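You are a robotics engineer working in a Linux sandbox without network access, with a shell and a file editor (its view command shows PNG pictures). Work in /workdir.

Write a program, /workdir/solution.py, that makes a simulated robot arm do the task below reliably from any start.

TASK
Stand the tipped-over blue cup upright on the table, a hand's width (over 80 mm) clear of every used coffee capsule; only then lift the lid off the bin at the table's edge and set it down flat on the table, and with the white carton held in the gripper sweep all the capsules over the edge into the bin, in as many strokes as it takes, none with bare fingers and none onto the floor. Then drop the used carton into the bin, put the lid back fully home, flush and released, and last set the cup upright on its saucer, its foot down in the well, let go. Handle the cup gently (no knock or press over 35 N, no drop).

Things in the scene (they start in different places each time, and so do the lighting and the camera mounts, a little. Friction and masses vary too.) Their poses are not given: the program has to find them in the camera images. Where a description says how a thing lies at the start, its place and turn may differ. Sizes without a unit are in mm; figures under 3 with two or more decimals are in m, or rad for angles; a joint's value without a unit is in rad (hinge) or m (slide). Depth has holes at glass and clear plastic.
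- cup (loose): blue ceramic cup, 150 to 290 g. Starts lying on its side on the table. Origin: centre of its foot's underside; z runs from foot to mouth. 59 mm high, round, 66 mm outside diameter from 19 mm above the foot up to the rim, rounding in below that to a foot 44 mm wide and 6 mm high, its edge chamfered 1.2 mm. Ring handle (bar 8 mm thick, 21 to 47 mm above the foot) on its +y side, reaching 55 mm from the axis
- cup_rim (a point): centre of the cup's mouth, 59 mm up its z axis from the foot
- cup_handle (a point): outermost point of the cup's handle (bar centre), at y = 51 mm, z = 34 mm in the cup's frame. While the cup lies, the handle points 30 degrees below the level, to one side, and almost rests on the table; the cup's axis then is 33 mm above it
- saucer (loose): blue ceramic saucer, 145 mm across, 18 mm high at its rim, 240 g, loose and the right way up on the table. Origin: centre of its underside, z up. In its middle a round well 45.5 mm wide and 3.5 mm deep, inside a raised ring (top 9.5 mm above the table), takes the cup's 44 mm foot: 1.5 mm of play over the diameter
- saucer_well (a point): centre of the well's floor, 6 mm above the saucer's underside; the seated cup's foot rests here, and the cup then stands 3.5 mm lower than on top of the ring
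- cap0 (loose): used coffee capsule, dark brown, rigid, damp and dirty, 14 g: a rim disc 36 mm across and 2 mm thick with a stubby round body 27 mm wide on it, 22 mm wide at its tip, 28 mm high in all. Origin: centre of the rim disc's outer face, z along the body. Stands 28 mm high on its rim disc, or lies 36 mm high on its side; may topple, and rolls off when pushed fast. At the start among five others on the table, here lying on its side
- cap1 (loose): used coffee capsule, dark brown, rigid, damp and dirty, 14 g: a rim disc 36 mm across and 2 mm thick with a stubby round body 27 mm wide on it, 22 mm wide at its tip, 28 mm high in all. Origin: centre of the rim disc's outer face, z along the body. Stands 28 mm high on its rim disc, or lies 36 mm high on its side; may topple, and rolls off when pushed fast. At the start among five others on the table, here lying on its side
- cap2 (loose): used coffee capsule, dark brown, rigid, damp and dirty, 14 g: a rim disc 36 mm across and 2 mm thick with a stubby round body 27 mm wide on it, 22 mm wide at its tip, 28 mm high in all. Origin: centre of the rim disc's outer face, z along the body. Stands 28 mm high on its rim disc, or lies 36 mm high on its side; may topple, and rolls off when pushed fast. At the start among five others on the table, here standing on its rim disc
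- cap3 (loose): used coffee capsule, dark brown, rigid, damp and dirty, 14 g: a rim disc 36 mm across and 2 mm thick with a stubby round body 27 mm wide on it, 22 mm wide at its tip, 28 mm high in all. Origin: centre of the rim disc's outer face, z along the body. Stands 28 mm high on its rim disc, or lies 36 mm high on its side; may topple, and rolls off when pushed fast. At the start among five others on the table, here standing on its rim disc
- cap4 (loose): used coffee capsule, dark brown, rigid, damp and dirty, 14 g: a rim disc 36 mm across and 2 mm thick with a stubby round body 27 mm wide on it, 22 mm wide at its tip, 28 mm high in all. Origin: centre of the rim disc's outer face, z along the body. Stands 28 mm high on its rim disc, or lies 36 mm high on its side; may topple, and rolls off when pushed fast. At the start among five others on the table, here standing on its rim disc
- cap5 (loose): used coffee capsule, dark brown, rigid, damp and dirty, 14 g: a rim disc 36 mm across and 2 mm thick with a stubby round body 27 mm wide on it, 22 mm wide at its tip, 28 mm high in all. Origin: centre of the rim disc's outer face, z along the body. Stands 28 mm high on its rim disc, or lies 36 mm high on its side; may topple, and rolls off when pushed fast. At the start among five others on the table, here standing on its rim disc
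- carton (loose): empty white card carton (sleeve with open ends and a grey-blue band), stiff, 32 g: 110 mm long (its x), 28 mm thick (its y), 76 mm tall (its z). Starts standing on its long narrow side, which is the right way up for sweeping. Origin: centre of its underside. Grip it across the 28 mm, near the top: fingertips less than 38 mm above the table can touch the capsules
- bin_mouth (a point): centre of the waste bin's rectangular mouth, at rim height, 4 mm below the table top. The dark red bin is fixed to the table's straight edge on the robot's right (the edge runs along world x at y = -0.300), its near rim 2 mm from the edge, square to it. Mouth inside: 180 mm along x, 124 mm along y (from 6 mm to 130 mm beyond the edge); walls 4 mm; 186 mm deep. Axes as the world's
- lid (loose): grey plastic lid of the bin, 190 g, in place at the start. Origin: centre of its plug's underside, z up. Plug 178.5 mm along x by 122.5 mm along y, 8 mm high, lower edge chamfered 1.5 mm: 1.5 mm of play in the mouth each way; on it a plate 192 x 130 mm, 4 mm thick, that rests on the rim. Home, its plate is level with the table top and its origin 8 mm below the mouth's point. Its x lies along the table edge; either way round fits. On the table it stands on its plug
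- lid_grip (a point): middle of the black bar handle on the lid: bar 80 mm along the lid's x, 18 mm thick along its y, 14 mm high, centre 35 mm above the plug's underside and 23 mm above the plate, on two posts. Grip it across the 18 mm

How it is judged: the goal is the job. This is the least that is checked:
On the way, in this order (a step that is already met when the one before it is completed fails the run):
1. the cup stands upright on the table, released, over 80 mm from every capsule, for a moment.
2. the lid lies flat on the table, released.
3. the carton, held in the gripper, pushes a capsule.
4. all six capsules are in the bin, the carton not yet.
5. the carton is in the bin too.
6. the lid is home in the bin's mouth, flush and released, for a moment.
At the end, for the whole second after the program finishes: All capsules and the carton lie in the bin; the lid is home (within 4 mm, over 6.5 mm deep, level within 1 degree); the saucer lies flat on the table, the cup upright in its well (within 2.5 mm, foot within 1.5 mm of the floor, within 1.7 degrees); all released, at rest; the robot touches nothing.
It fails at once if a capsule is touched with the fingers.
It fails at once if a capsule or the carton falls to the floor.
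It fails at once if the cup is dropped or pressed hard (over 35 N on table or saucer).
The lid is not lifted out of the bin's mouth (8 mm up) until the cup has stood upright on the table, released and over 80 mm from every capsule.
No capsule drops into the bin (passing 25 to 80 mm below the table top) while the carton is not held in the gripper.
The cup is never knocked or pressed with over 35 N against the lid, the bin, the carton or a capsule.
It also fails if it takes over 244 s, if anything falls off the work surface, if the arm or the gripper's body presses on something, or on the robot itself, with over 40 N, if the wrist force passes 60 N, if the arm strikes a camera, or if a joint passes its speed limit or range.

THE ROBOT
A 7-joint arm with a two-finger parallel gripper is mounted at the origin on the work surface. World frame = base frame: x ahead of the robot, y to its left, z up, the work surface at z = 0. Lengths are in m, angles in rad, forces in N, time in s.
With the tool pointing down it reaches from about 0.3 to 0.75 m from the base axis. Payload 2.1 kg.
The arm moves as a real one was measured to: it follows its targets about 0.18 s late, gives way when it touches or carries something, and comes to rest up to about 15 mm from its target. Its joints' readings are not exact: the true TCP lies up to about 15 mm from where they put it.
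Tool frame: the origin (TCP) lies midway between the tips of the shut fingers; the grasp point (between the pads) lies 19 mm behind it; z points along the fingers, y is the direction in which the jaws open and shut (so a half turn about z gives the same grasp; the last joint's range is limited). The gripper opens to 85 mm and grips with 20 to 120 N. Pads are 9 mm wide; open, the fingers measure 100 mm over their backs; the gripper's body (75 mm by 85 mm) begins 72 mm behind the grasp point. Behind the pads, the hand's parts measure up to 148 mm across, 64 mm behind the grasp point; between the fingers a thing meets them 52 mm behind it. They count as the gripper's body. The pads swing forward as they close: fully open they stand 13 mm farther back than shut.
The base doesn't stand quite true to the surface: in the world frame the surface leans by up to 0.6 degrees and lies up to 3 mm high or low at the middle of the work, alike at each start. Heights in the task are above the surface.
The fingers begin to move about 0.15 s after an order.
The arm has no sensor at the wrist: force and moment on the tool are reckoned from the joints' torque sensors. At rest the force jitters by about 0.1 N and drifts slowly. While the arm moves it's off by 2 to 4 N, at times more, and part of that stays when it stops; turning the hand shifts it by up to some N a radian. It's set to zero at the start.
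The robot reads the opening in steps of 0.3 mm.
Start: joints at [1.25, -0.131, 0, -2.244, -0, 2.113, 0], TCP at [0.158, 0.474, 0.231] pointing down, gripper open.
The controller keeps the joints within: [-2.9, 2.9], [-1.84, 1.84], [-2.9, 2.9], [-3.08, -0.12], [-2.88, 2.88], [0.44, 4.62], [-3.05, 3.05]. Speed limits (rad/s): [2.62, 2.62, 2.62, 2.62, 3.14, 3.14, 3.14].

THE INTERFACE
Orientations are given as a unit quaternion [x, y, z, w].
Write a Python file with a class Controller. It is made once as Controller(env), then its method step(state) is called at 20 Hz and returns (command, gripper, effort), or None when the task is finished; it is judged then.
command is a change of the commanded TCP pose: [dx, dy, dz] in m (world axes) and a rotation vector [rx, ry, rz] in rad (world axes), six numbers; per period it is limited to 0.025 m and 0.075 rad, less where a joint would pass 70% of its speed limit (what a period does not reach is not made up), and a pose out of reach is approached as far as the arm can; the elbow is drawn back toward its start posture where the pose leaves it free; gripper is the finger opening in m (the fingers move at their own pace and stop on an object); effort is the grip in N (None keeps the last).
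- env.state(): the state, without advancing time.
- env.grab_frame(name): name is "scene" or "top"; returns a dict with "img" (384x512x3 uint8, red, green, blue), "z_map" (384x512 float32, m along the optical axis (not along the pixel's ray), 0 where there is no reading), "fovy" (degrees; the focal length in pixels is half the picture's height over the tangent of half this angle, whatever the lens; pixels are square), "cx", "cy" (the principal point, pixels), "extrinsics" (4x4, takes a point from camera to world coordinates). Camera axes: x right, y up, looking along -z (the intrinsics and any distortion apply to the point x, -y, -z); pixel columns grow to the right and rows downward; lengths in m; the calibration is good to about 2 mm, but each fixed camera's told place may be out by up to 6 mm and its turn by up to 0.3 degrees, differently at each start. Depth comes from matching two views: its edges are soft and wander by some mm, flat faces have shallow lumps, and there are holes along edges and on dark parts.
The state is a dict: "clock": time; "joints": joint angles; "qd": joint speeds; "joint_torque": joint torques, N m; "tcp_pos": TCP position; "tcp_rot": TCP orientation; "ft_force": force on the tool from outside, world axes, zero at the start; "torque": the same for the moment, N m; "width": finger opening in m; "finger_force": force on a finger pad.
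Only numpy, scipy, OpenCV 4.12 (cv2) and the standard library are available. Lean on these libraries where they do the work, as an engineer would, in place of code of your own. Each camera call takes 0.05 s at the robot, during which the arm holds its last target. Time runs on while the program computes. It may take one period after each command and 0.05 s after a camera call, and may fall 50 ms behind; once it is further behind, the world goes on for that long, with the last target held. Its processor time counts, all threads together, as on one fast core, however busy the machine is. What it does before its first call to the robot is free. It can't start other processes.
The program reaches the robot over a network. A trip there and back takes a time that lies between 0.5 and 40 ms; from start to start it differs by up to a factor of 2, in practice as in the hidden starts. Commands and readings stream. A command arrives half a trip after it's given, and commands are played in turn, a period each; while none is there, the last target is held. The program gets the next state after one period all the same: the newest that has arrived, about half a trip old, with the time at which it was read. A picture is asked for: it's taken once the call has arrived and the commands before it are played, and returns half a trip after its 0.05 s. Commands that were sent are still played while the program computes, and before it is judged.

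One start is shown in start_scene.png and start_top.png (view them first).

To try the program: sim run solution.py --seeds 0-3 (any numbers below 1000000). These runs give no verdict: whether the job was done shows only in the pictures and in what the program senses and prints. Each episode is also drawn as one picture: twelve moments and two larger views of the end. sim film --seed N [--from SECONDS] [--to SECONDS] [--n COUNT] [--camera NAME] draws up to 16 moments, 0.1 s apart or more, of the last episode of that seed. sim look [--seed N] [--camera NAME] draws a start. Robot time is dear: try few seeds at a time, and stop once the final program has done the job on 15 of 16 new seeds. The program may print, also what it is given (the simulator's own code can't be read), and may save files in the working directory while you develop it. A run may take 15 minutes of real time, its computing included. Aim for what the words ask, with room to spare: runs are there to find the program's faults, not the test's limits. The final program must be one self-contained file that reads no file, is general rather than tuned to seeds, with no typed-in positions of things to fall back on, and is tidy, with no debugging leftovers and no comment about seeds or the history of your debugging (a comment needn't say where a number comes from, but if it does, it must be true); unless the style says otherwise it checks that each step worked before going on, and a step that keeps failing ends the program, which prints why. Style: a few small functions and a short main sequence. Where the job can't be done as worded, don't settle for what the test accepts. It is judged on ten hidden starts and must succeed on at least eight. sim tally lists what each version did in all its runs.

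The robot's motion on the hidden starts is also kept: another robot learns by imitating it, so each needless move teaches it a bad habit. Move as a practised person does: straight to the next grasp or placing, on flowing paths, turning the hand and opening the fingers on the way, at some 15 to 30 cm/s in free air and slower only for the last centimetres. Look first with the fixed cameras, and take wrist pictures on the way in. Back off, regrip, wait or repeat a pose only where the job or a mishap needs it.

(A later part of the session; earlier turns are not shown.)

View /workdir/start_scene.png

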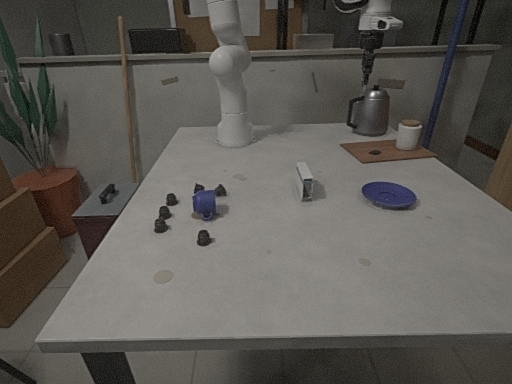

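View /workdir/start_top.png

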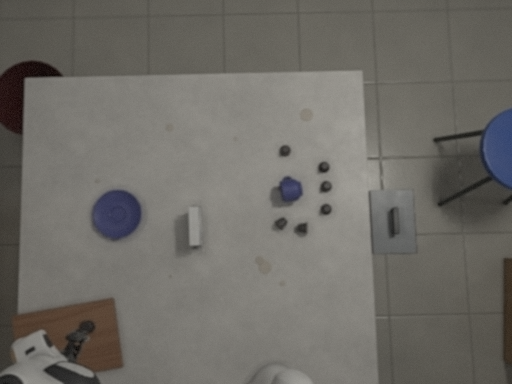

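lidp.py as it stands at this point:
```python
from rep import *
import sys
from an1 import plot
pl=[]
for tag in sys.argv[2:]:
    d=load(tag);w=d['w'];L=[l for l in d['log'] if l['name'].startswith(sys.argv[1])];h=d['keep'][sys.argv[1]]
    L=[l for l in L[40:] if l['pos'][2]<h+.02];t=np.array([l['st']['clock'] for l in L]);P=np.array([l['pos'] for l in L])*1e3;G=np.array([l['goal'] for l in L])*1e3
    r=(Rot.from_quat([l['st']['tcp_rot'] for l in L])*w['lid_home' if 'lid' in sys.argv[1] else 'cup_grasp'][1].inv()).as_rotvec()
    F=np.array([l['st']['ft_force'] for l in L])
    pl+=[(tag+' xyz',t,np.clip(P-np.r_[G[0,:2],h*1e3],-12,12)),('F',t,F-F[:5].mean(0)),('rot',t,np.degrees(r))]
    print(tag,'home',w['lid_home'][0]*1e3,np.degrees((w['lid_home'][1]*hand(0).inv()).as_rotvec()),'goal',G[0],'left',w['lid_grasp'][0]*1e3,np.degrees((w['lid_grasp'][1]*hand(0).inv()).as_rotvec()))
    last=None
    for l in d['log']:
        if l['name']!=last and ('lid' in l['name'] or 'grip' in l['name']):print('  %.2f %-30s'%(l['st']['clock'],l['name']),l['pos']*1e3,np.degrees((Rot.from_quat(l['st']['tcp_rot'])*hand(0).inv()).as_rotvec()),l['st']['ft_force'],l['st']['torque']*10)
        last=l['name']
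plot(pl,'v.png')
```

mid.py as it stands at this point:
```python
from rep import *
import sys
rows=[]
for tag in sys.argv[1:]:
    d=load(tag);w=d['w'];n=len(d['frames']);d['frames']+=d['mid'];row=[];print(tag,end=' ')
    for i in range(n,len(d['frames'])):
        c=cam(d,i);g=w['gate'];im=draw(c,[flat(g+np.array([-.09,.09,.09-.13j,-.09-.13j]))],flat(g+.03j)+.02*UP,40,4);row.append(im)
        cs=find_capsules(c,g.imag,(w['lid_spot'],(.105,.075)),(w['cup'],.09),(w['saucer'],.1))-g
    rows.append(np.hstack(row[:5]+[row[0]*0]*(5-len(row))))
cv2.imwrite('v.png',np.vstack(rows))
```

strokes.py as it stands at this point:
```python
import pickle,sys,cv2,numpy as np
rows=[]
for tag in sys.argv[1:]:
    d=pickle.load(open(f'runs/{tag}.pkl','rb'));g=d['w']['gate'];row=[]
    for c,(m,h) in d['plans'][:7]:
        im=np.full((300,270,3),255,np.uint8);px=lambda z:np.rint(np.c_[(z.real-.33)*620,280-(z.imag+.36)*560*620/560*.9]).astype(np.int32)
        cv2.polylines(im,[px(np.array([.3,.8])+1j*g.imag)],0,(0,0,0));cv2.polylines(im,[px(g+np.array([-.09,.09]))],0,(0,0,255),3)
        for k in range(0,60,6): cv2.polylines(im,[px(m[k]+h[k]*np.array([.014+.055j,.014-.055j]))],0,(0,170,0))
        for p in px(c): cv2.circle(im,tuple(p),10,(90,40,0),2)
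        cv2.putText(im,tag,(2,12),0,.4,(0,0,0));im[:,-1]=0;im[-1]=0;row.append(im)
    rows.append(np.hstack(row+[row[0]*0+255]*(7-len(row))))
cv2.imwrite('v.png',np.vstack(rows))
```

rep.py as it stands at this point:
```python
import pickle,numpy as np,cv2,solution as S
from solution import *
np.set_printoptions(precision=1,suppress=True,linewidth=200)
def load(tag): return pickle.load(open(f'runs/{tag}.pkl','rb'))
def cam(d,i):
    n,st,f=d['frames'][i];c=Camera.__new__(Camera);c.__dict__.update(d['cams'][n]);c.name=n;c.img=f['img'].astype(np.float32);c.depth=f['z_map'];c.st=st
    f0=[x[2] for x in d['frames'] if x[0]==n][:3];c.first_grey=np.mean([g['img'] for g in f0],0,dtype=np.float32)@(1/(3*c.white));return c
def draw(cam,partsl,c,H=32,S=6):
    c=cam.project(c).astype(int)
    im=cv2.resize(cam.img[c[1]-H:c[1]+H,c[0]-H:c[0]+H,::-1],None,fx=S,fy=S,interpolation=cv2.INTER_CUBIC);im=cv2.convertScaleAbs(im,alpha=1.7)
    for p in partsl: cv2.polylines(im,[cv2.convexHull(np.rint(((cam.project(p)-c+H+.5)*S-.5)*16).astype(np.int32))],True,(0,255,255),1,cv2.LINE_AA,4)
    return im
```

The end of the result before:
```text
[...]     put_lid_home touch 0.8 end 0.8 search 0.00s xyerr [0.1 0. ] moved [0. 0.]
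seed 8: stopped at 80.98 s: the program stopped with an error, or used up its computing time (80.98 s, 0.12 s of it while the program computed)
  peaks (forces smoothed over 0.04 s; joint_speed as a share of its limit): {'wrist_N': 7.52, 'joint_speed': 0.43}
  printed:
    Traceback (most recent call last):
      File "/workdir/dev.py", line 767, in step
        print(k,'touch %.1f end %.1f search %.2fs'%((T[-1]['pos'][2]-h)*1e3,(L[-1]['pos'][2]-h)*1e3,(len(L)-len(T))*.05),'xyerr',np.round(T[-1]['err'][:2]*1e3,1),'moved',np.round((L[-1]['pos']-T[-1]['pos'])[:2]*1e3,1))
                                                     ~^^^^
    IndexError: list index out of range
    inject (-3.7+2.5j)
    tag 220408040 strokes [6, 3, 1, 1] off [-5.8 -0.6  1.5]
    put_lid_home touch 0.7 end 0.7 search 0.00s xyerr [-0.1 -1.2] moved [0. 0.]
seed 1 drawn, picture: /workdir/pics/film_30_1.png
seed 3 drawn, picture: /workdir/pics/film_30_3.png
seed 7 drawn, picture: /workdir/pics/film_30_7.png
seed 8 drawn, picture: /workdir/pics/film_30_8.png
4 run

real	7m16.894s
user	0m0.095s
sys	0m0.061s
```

```bash
cd /workdir; T="220367359 220321292 220351285 220408040"; python3 lidp.py put_cup_on_saucer $T | grep -v '^  '; cp v.png v1.png; python3 clr.py $T; python3 mid.py $T; cp v.png v2.png; python3 strokes.py $T
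```

View /workdir/v1.png

View /workdir/v2.png

View /workdir/v.png

```text
220367359 home [ 520.5 -364.5   10.5] [-0.6 -0.3 -0.1] goal [441.  370.1  46.3] left [ 311.4 -188.9   19.7] [-0.6 -0.4  0. ]
220321292 home [ 532.  -378.1   10.1] [-0.4 -0.3  0. ] goal [447.7 391.5  45.3] left [ 281.3 -207.1   19. ] [-0.4 -0.4  0.1]
220351285 home [ 516.1 -375.3   10. ] [-0.2 -0.2  0. ] goal [434.5 330.8  41.8] left [ 281.  -205.7   18.9] [-0.3 -0.2  0.1]
220408040 home [ 482.2 -376.7   11.1] [-0.7 -0.4 -0.1] goal [465.1 348.9  47. ] left [ 271.6 -201.1   20.3] [-0.8 -0.6 -0. ]
220367359 {'hand-cap': 22, 'hand-carton': 25, 'hand-table': 17, 'hand-saucer': 26, 'cup-carton': 24, 'lid-carton': 234, 'lid-cap': 89, 'hand-cup': 152, 'sweepz': 53, 'carton-cap': 9} {'lay_lid_down/release': 8, 'sweep/move': 8, 'put_lid_home/seat/touch': 15, 'put_cup_on_saucer/put_cup_on_saucer/seat': 9}
220321292 {'hand-cap': 27, 'hand-carton': 52, 'hand-table': 17, 'hand-saucer': 23, 'cup-carton': 37, 'lid-carton': 286, 'lid-cap': 64, 'hand-cup': 150, 'sweepz': 54, 'carton-cap': 10} {'lay_lid_down/release': 12}
220351285 {'hand-cap': 17, 'hand-carton': 50, 'hand-table': 17, 'hand-saucer': 34, 'cup-carton': 14, 'lid-carton': 281, 'lid-cap': 82, 'hand-cup': 146, 'sweepz': 54, 'carton-cap': 12} {'pick/grip': 9, 'lay_lid_down/release': 7, 'put_cup_on_saucer/put_cup_on_saucer/seat/touch': 8, 'put_cup_on_saucer/put_cup_on_saucer/seat': 7}
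220408040 {'hand-cap': 39, 'hand-carton': 27, 'hand-table': 17, 'hand-saucer': 30, 'cup-carton': 52, 'lid-carton': 250, 'lid-cap': 107, 'hand-cup': 168, 'sweepz': 54, 'carton-cap': 7} {'lay_lid_down/release': 9, 'put_cup_on_saucer/put_cup_on_saucer/seat/touch': 9, 'put_cup_on_saucer/put_cup_on_saucer/seat': 8}
220367359 220321292 220351285 220408040
```

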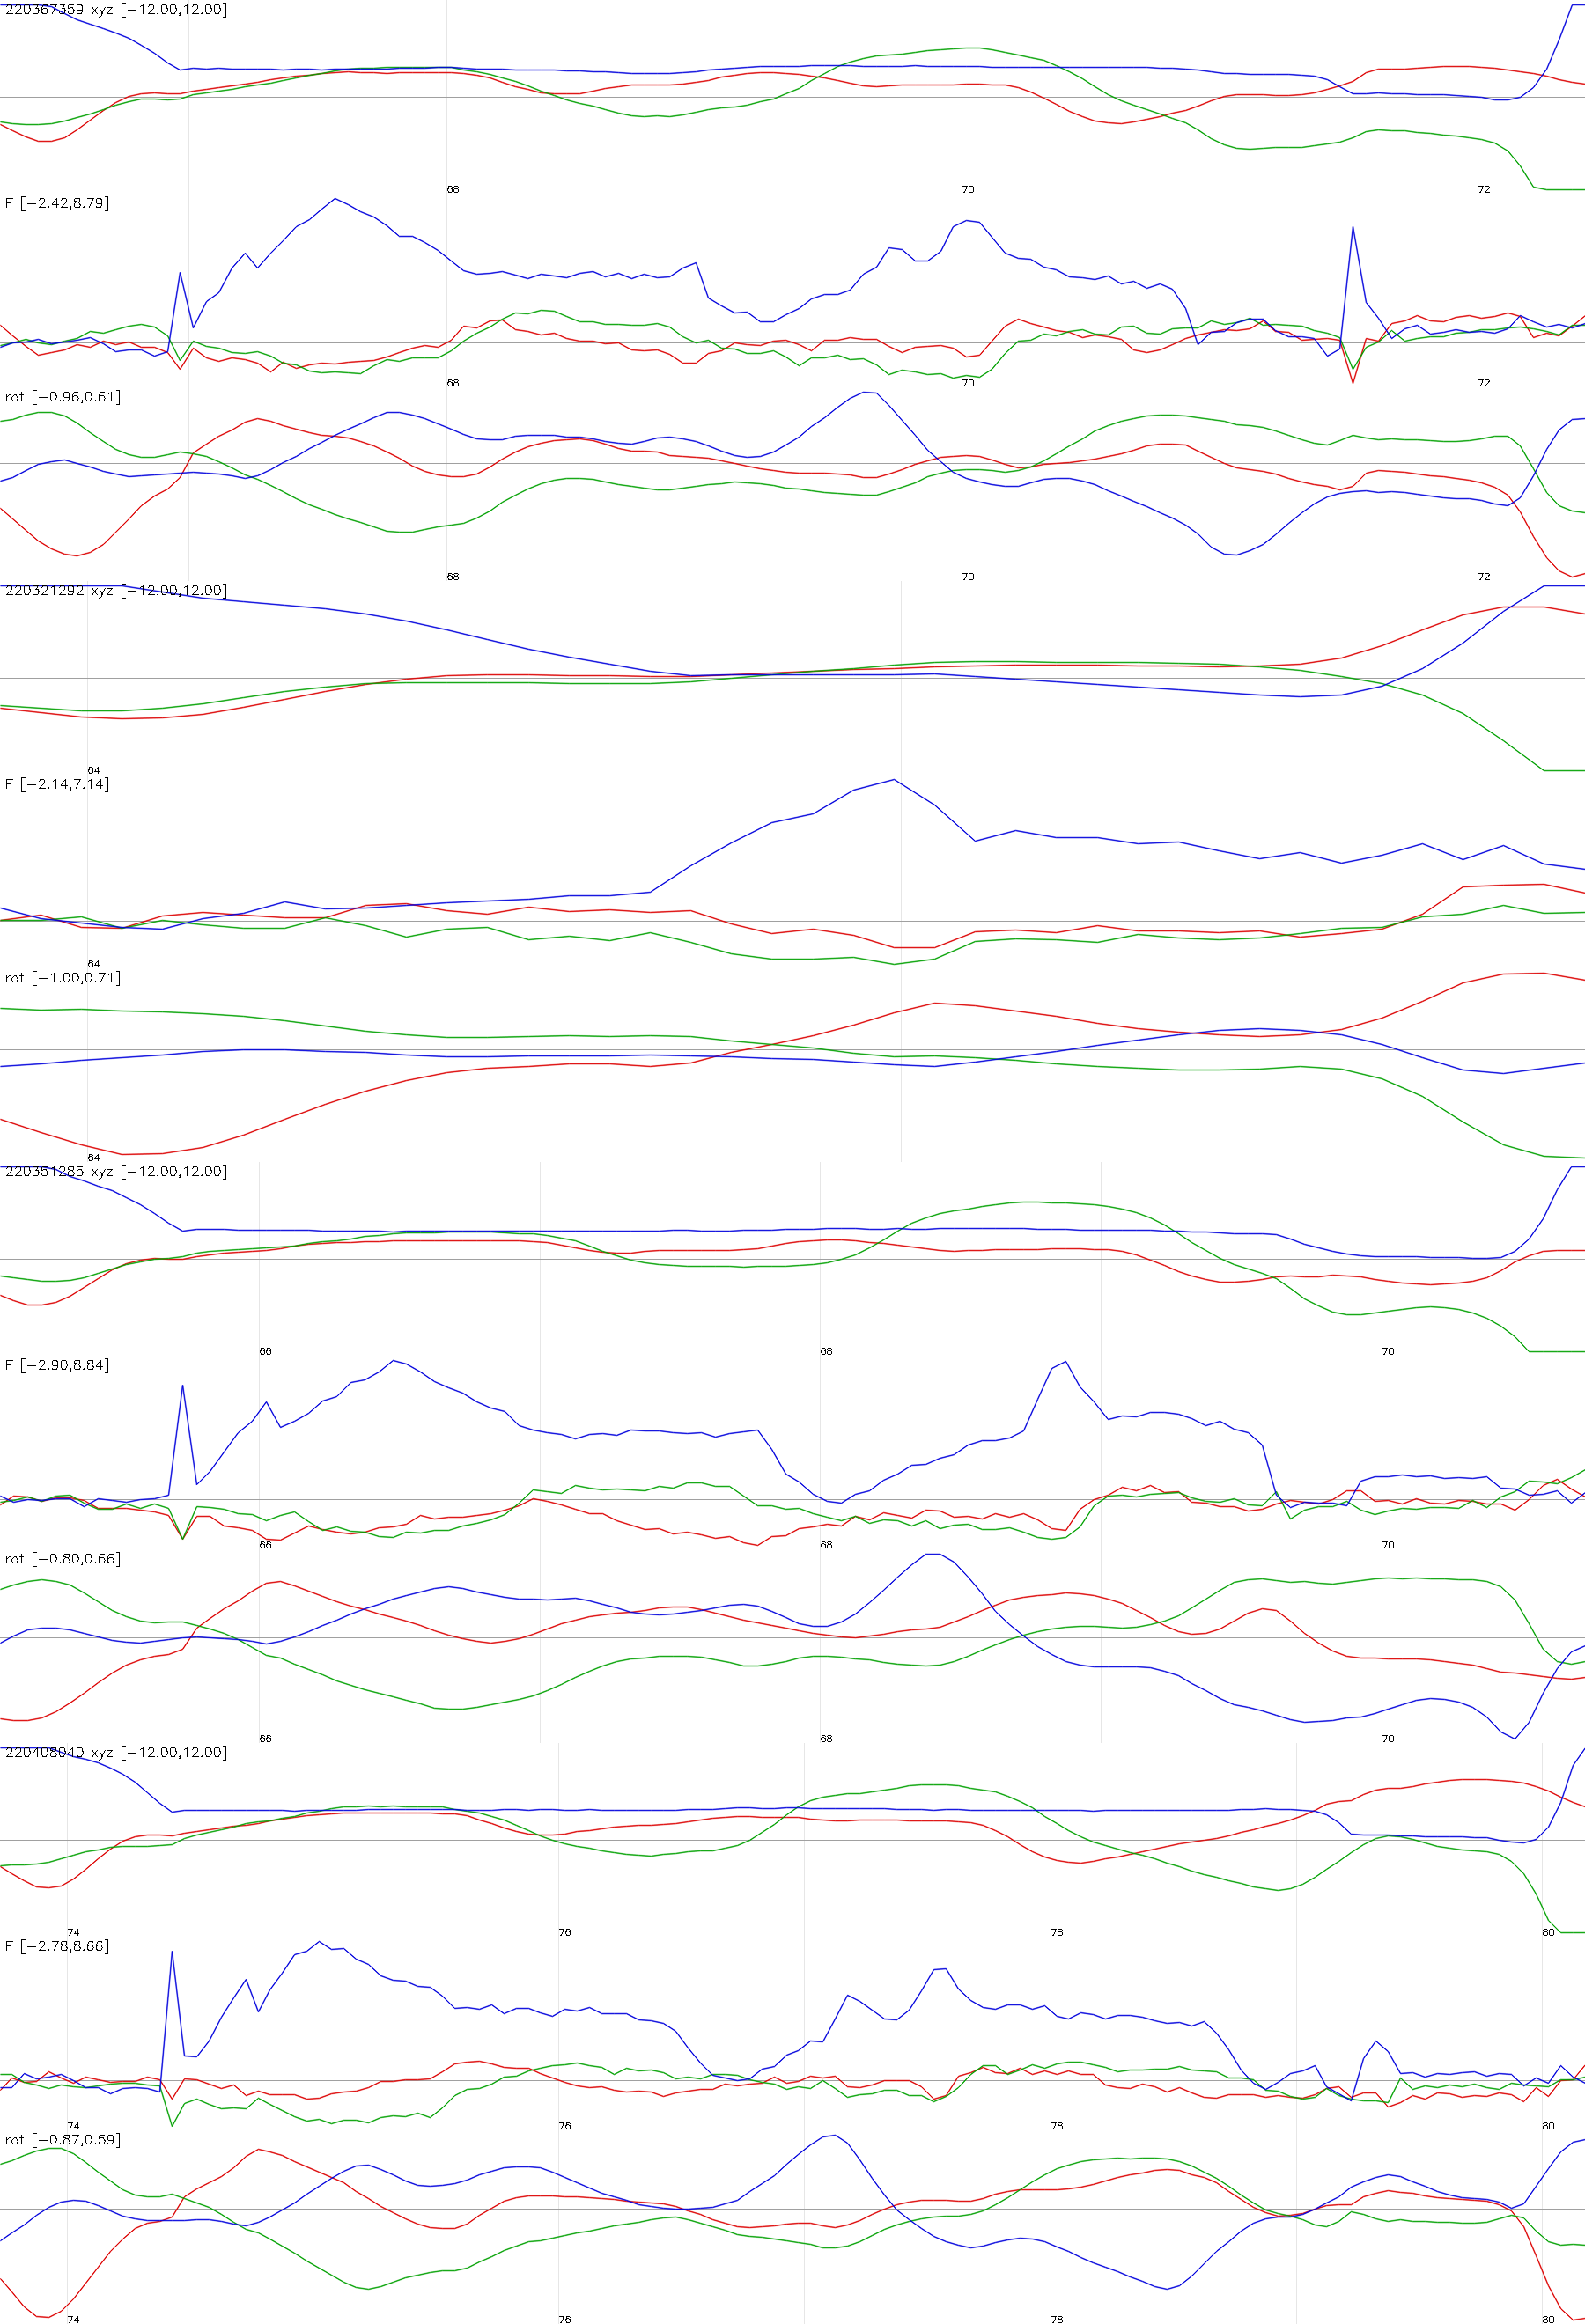

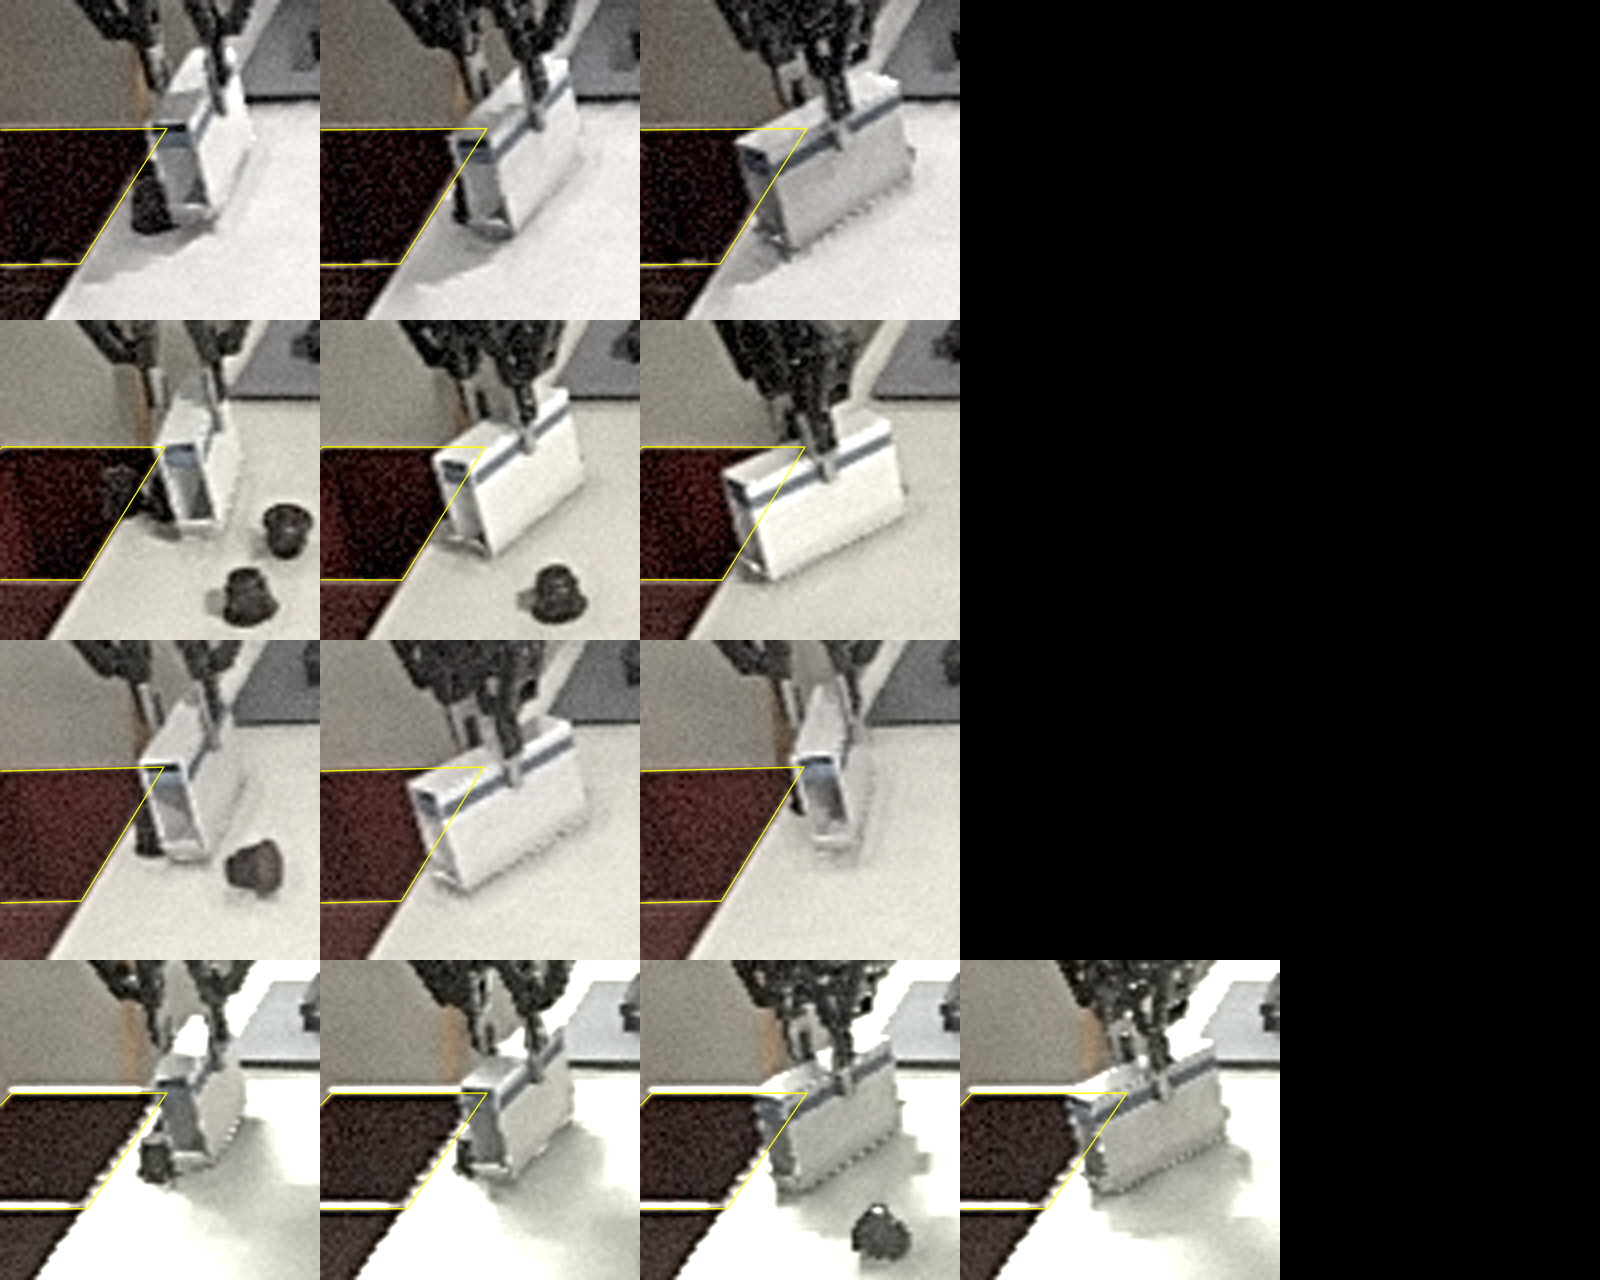

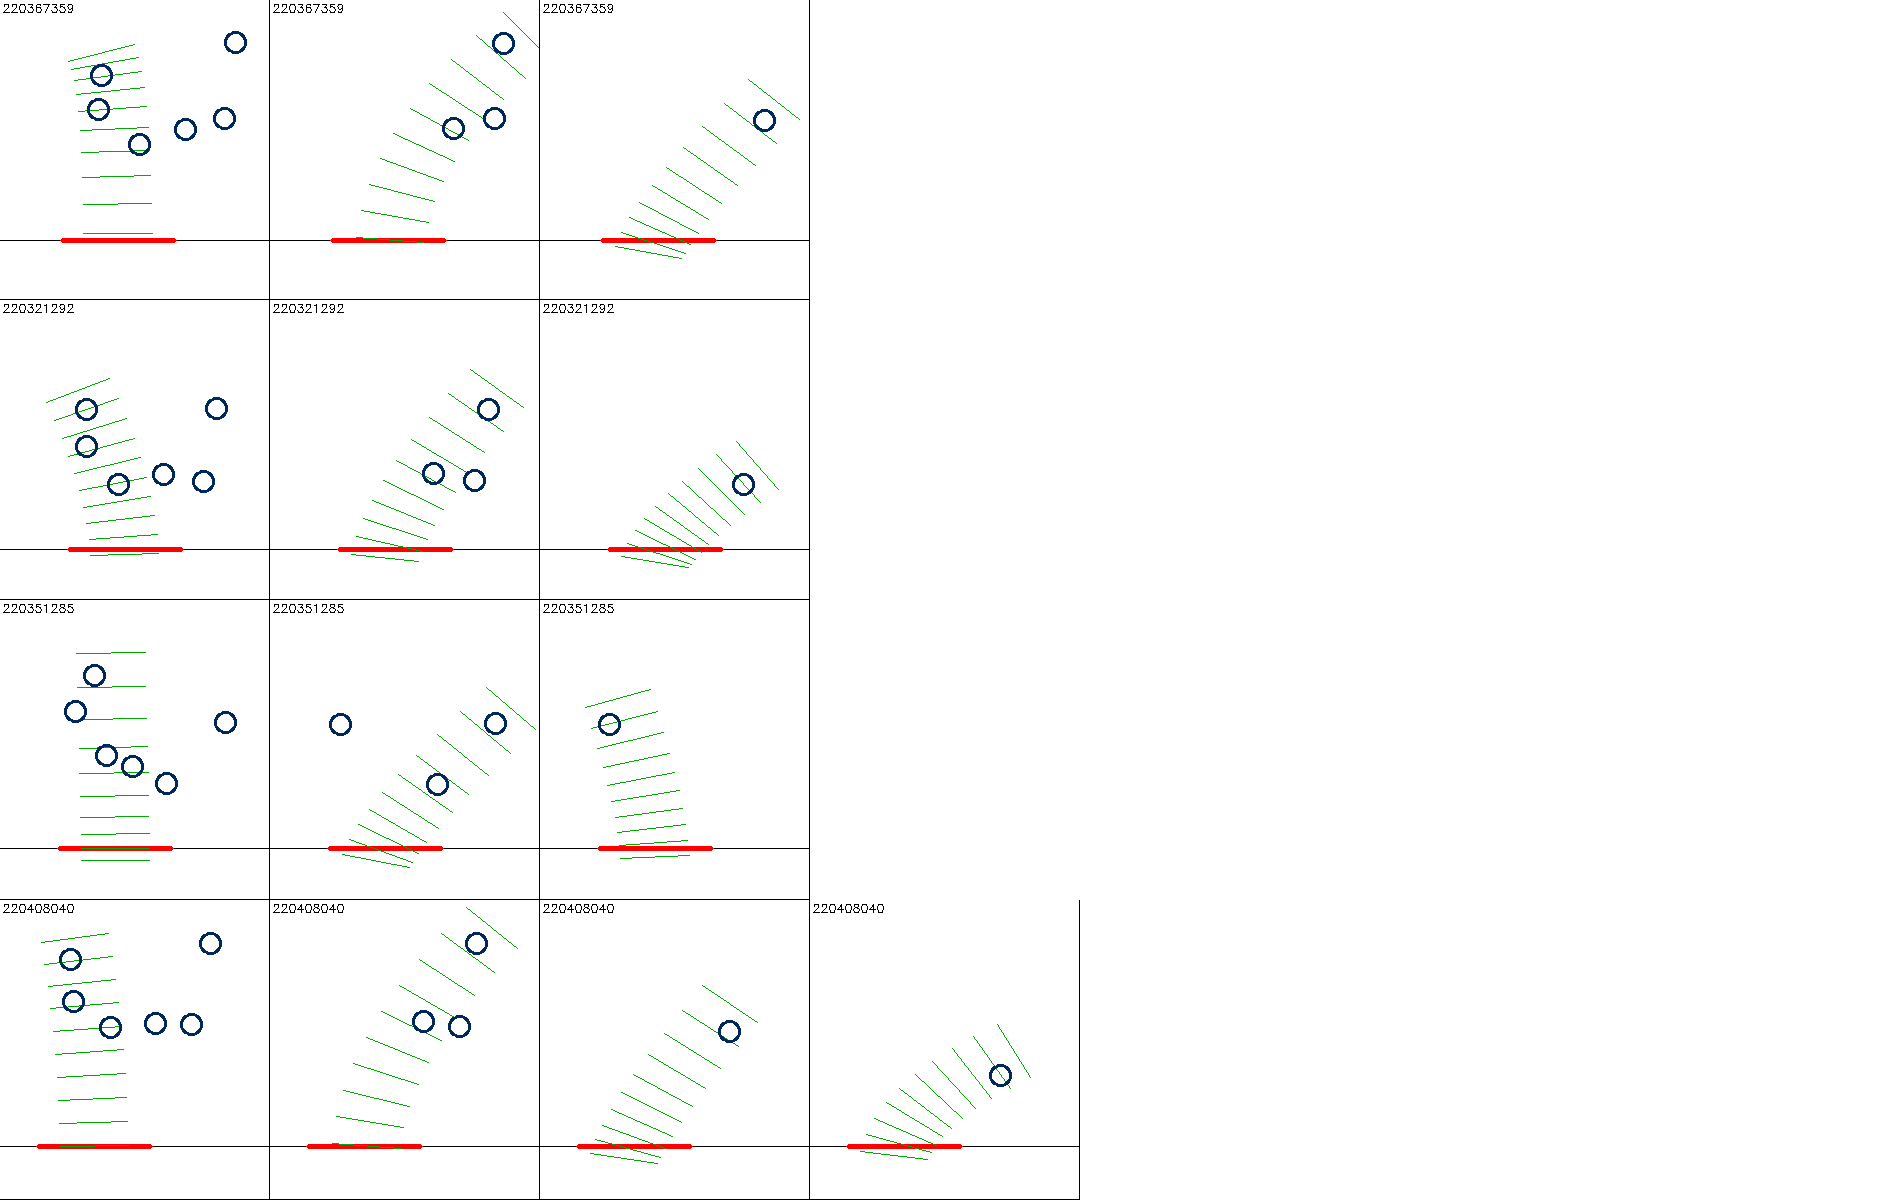

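```bash
cd /workdir; cat > fin.py <<'E'
from rep import *
import sys
rows=[]
for tag in sys.argv[1:]:
    d=load(tag);w=d['w'];k=[i for i,f in enumerate(d['frames']) if f[0]=='top'];c=cam(d,k[-2]);c.img=(c.img+cam(d,k[-3]).img)/2
    s=centre_of_rim(c,w['saucer'],.0718,.017);t,sc=cam(d,-2),cam(d,-1)
    L=[l for l in d['log'] if l['name'].startswith('put_cup') and l['name'].endswith('release')][0];g=w['cup_grasp'][0]
    print(tag,'hand moved - (saucer-cup)',(L['pos']-g-(s-w['cup']))*1e3)
    rows.append(np.vstack([draw(c,[lathe((29.5,59))+w['cup']],w['cup']+.05*UP,16,10),draw(c,[lathe((71.8,17))+s,lathe((22.7,9.5))+s],s,32,5),draw(t,[lathe((71.8,17))+s,lathe((29.5,65))+s],s,32,5),draw(sc,[],s+.02*UP,32,5)]))
cv2.imwrite('v.png',np.hstack(rows))
E
python3 fin.py 220321292 220367359 220351285 220408040 219661551 219673387
python3 - <<'E'
import sys;sys.argv=['x']
exec(open('clr.py').read())
d=load('220351285');w=d['w'];off=d['log'][-1]['off'];best=(9,)
for l in d['log'][:250]:
    r=Rot.from_quat(l['st']['tcp_rot']);P=r.apply(H)+l['st']['tcp_pos']+off
    for c in w['capsules']:
        D=np.hypot(np.maximum(abs(P[:,0]+1j*P[:,1]-c)-.018,0),np.maximum(P[:,2]-.036,0))
        if D.min()<best[0]: best=(D.min(),l['st']['clock'],l['name'],H[D.argmin()]*1e3,P[D.argmin()]*1e3,c,l['pos']*1e3)
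print(best,np.degrees(w['cup_yaw']))
import glob
for f in glob.glob('runs/*'):
    d=pickle.load(open(f,'rb'));w=d['w'];g=[l for l in d['log'] if 'grip' in l['name']][0]['pos'];y=w['cup_yaw'];c=(w['capsules']-spot(g))*np.exp(-1j*y)-.015;print(np.round(c[np.argsort(-c.real)[:2]]*1e3),round(abs(c).min()*1e3))
E
```

View /workdir/v.png

```text
220321292 hand moved - (saucer-cup) [3.3 4.  7.2]
220367359 hand moved - (saucer-cup) [ 1.3 -1.4  7.9]
220351285 hand moved - (saucer-cup) [ 1.3 -3.1  7.6]
220408040 hand moved - (saucer-cup) [1.4 1.2 7.5]
219661551 hand moved - (saucer-cup) [1.7 1.4 6.5]
219673387 hand moved - (saucer-cup) [0.7 2.  6.6]
(np.float64(0.017350290104687267), 6.0917, 'pick_lying_cup/pick/grip', array([ 19., -74., -83.]), array([501.9,  22.4,  51.7]), np.complex128(0.48126925709635926+0.007492031697033108j), array([571.7, -60.2,  19.4])) 82.0
[37.+121.j -5. -99.j] 100
[36.+120.j -6.-100.j] 100
[ 38. +98.j -16.-124.j] 105
[18. -90.j -7.+131.j] 92
[34.-123.j 12. +99.j] 100
[20.+107.j 17.-105.j] 93
[34.-122.j 12.+100.j] 100
[26.+110.j 21.-100.j] 95
[21.-107.j 17.+121.j] 109
[36.+124.j 13.-123.j] 106
[17. -91.j -7.+131.j] 93
[27.+111.j 23. -99.j] 94
[23.+126.j 10.-101.j] 101
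[19.+107.j 17.-105.j] 93
```

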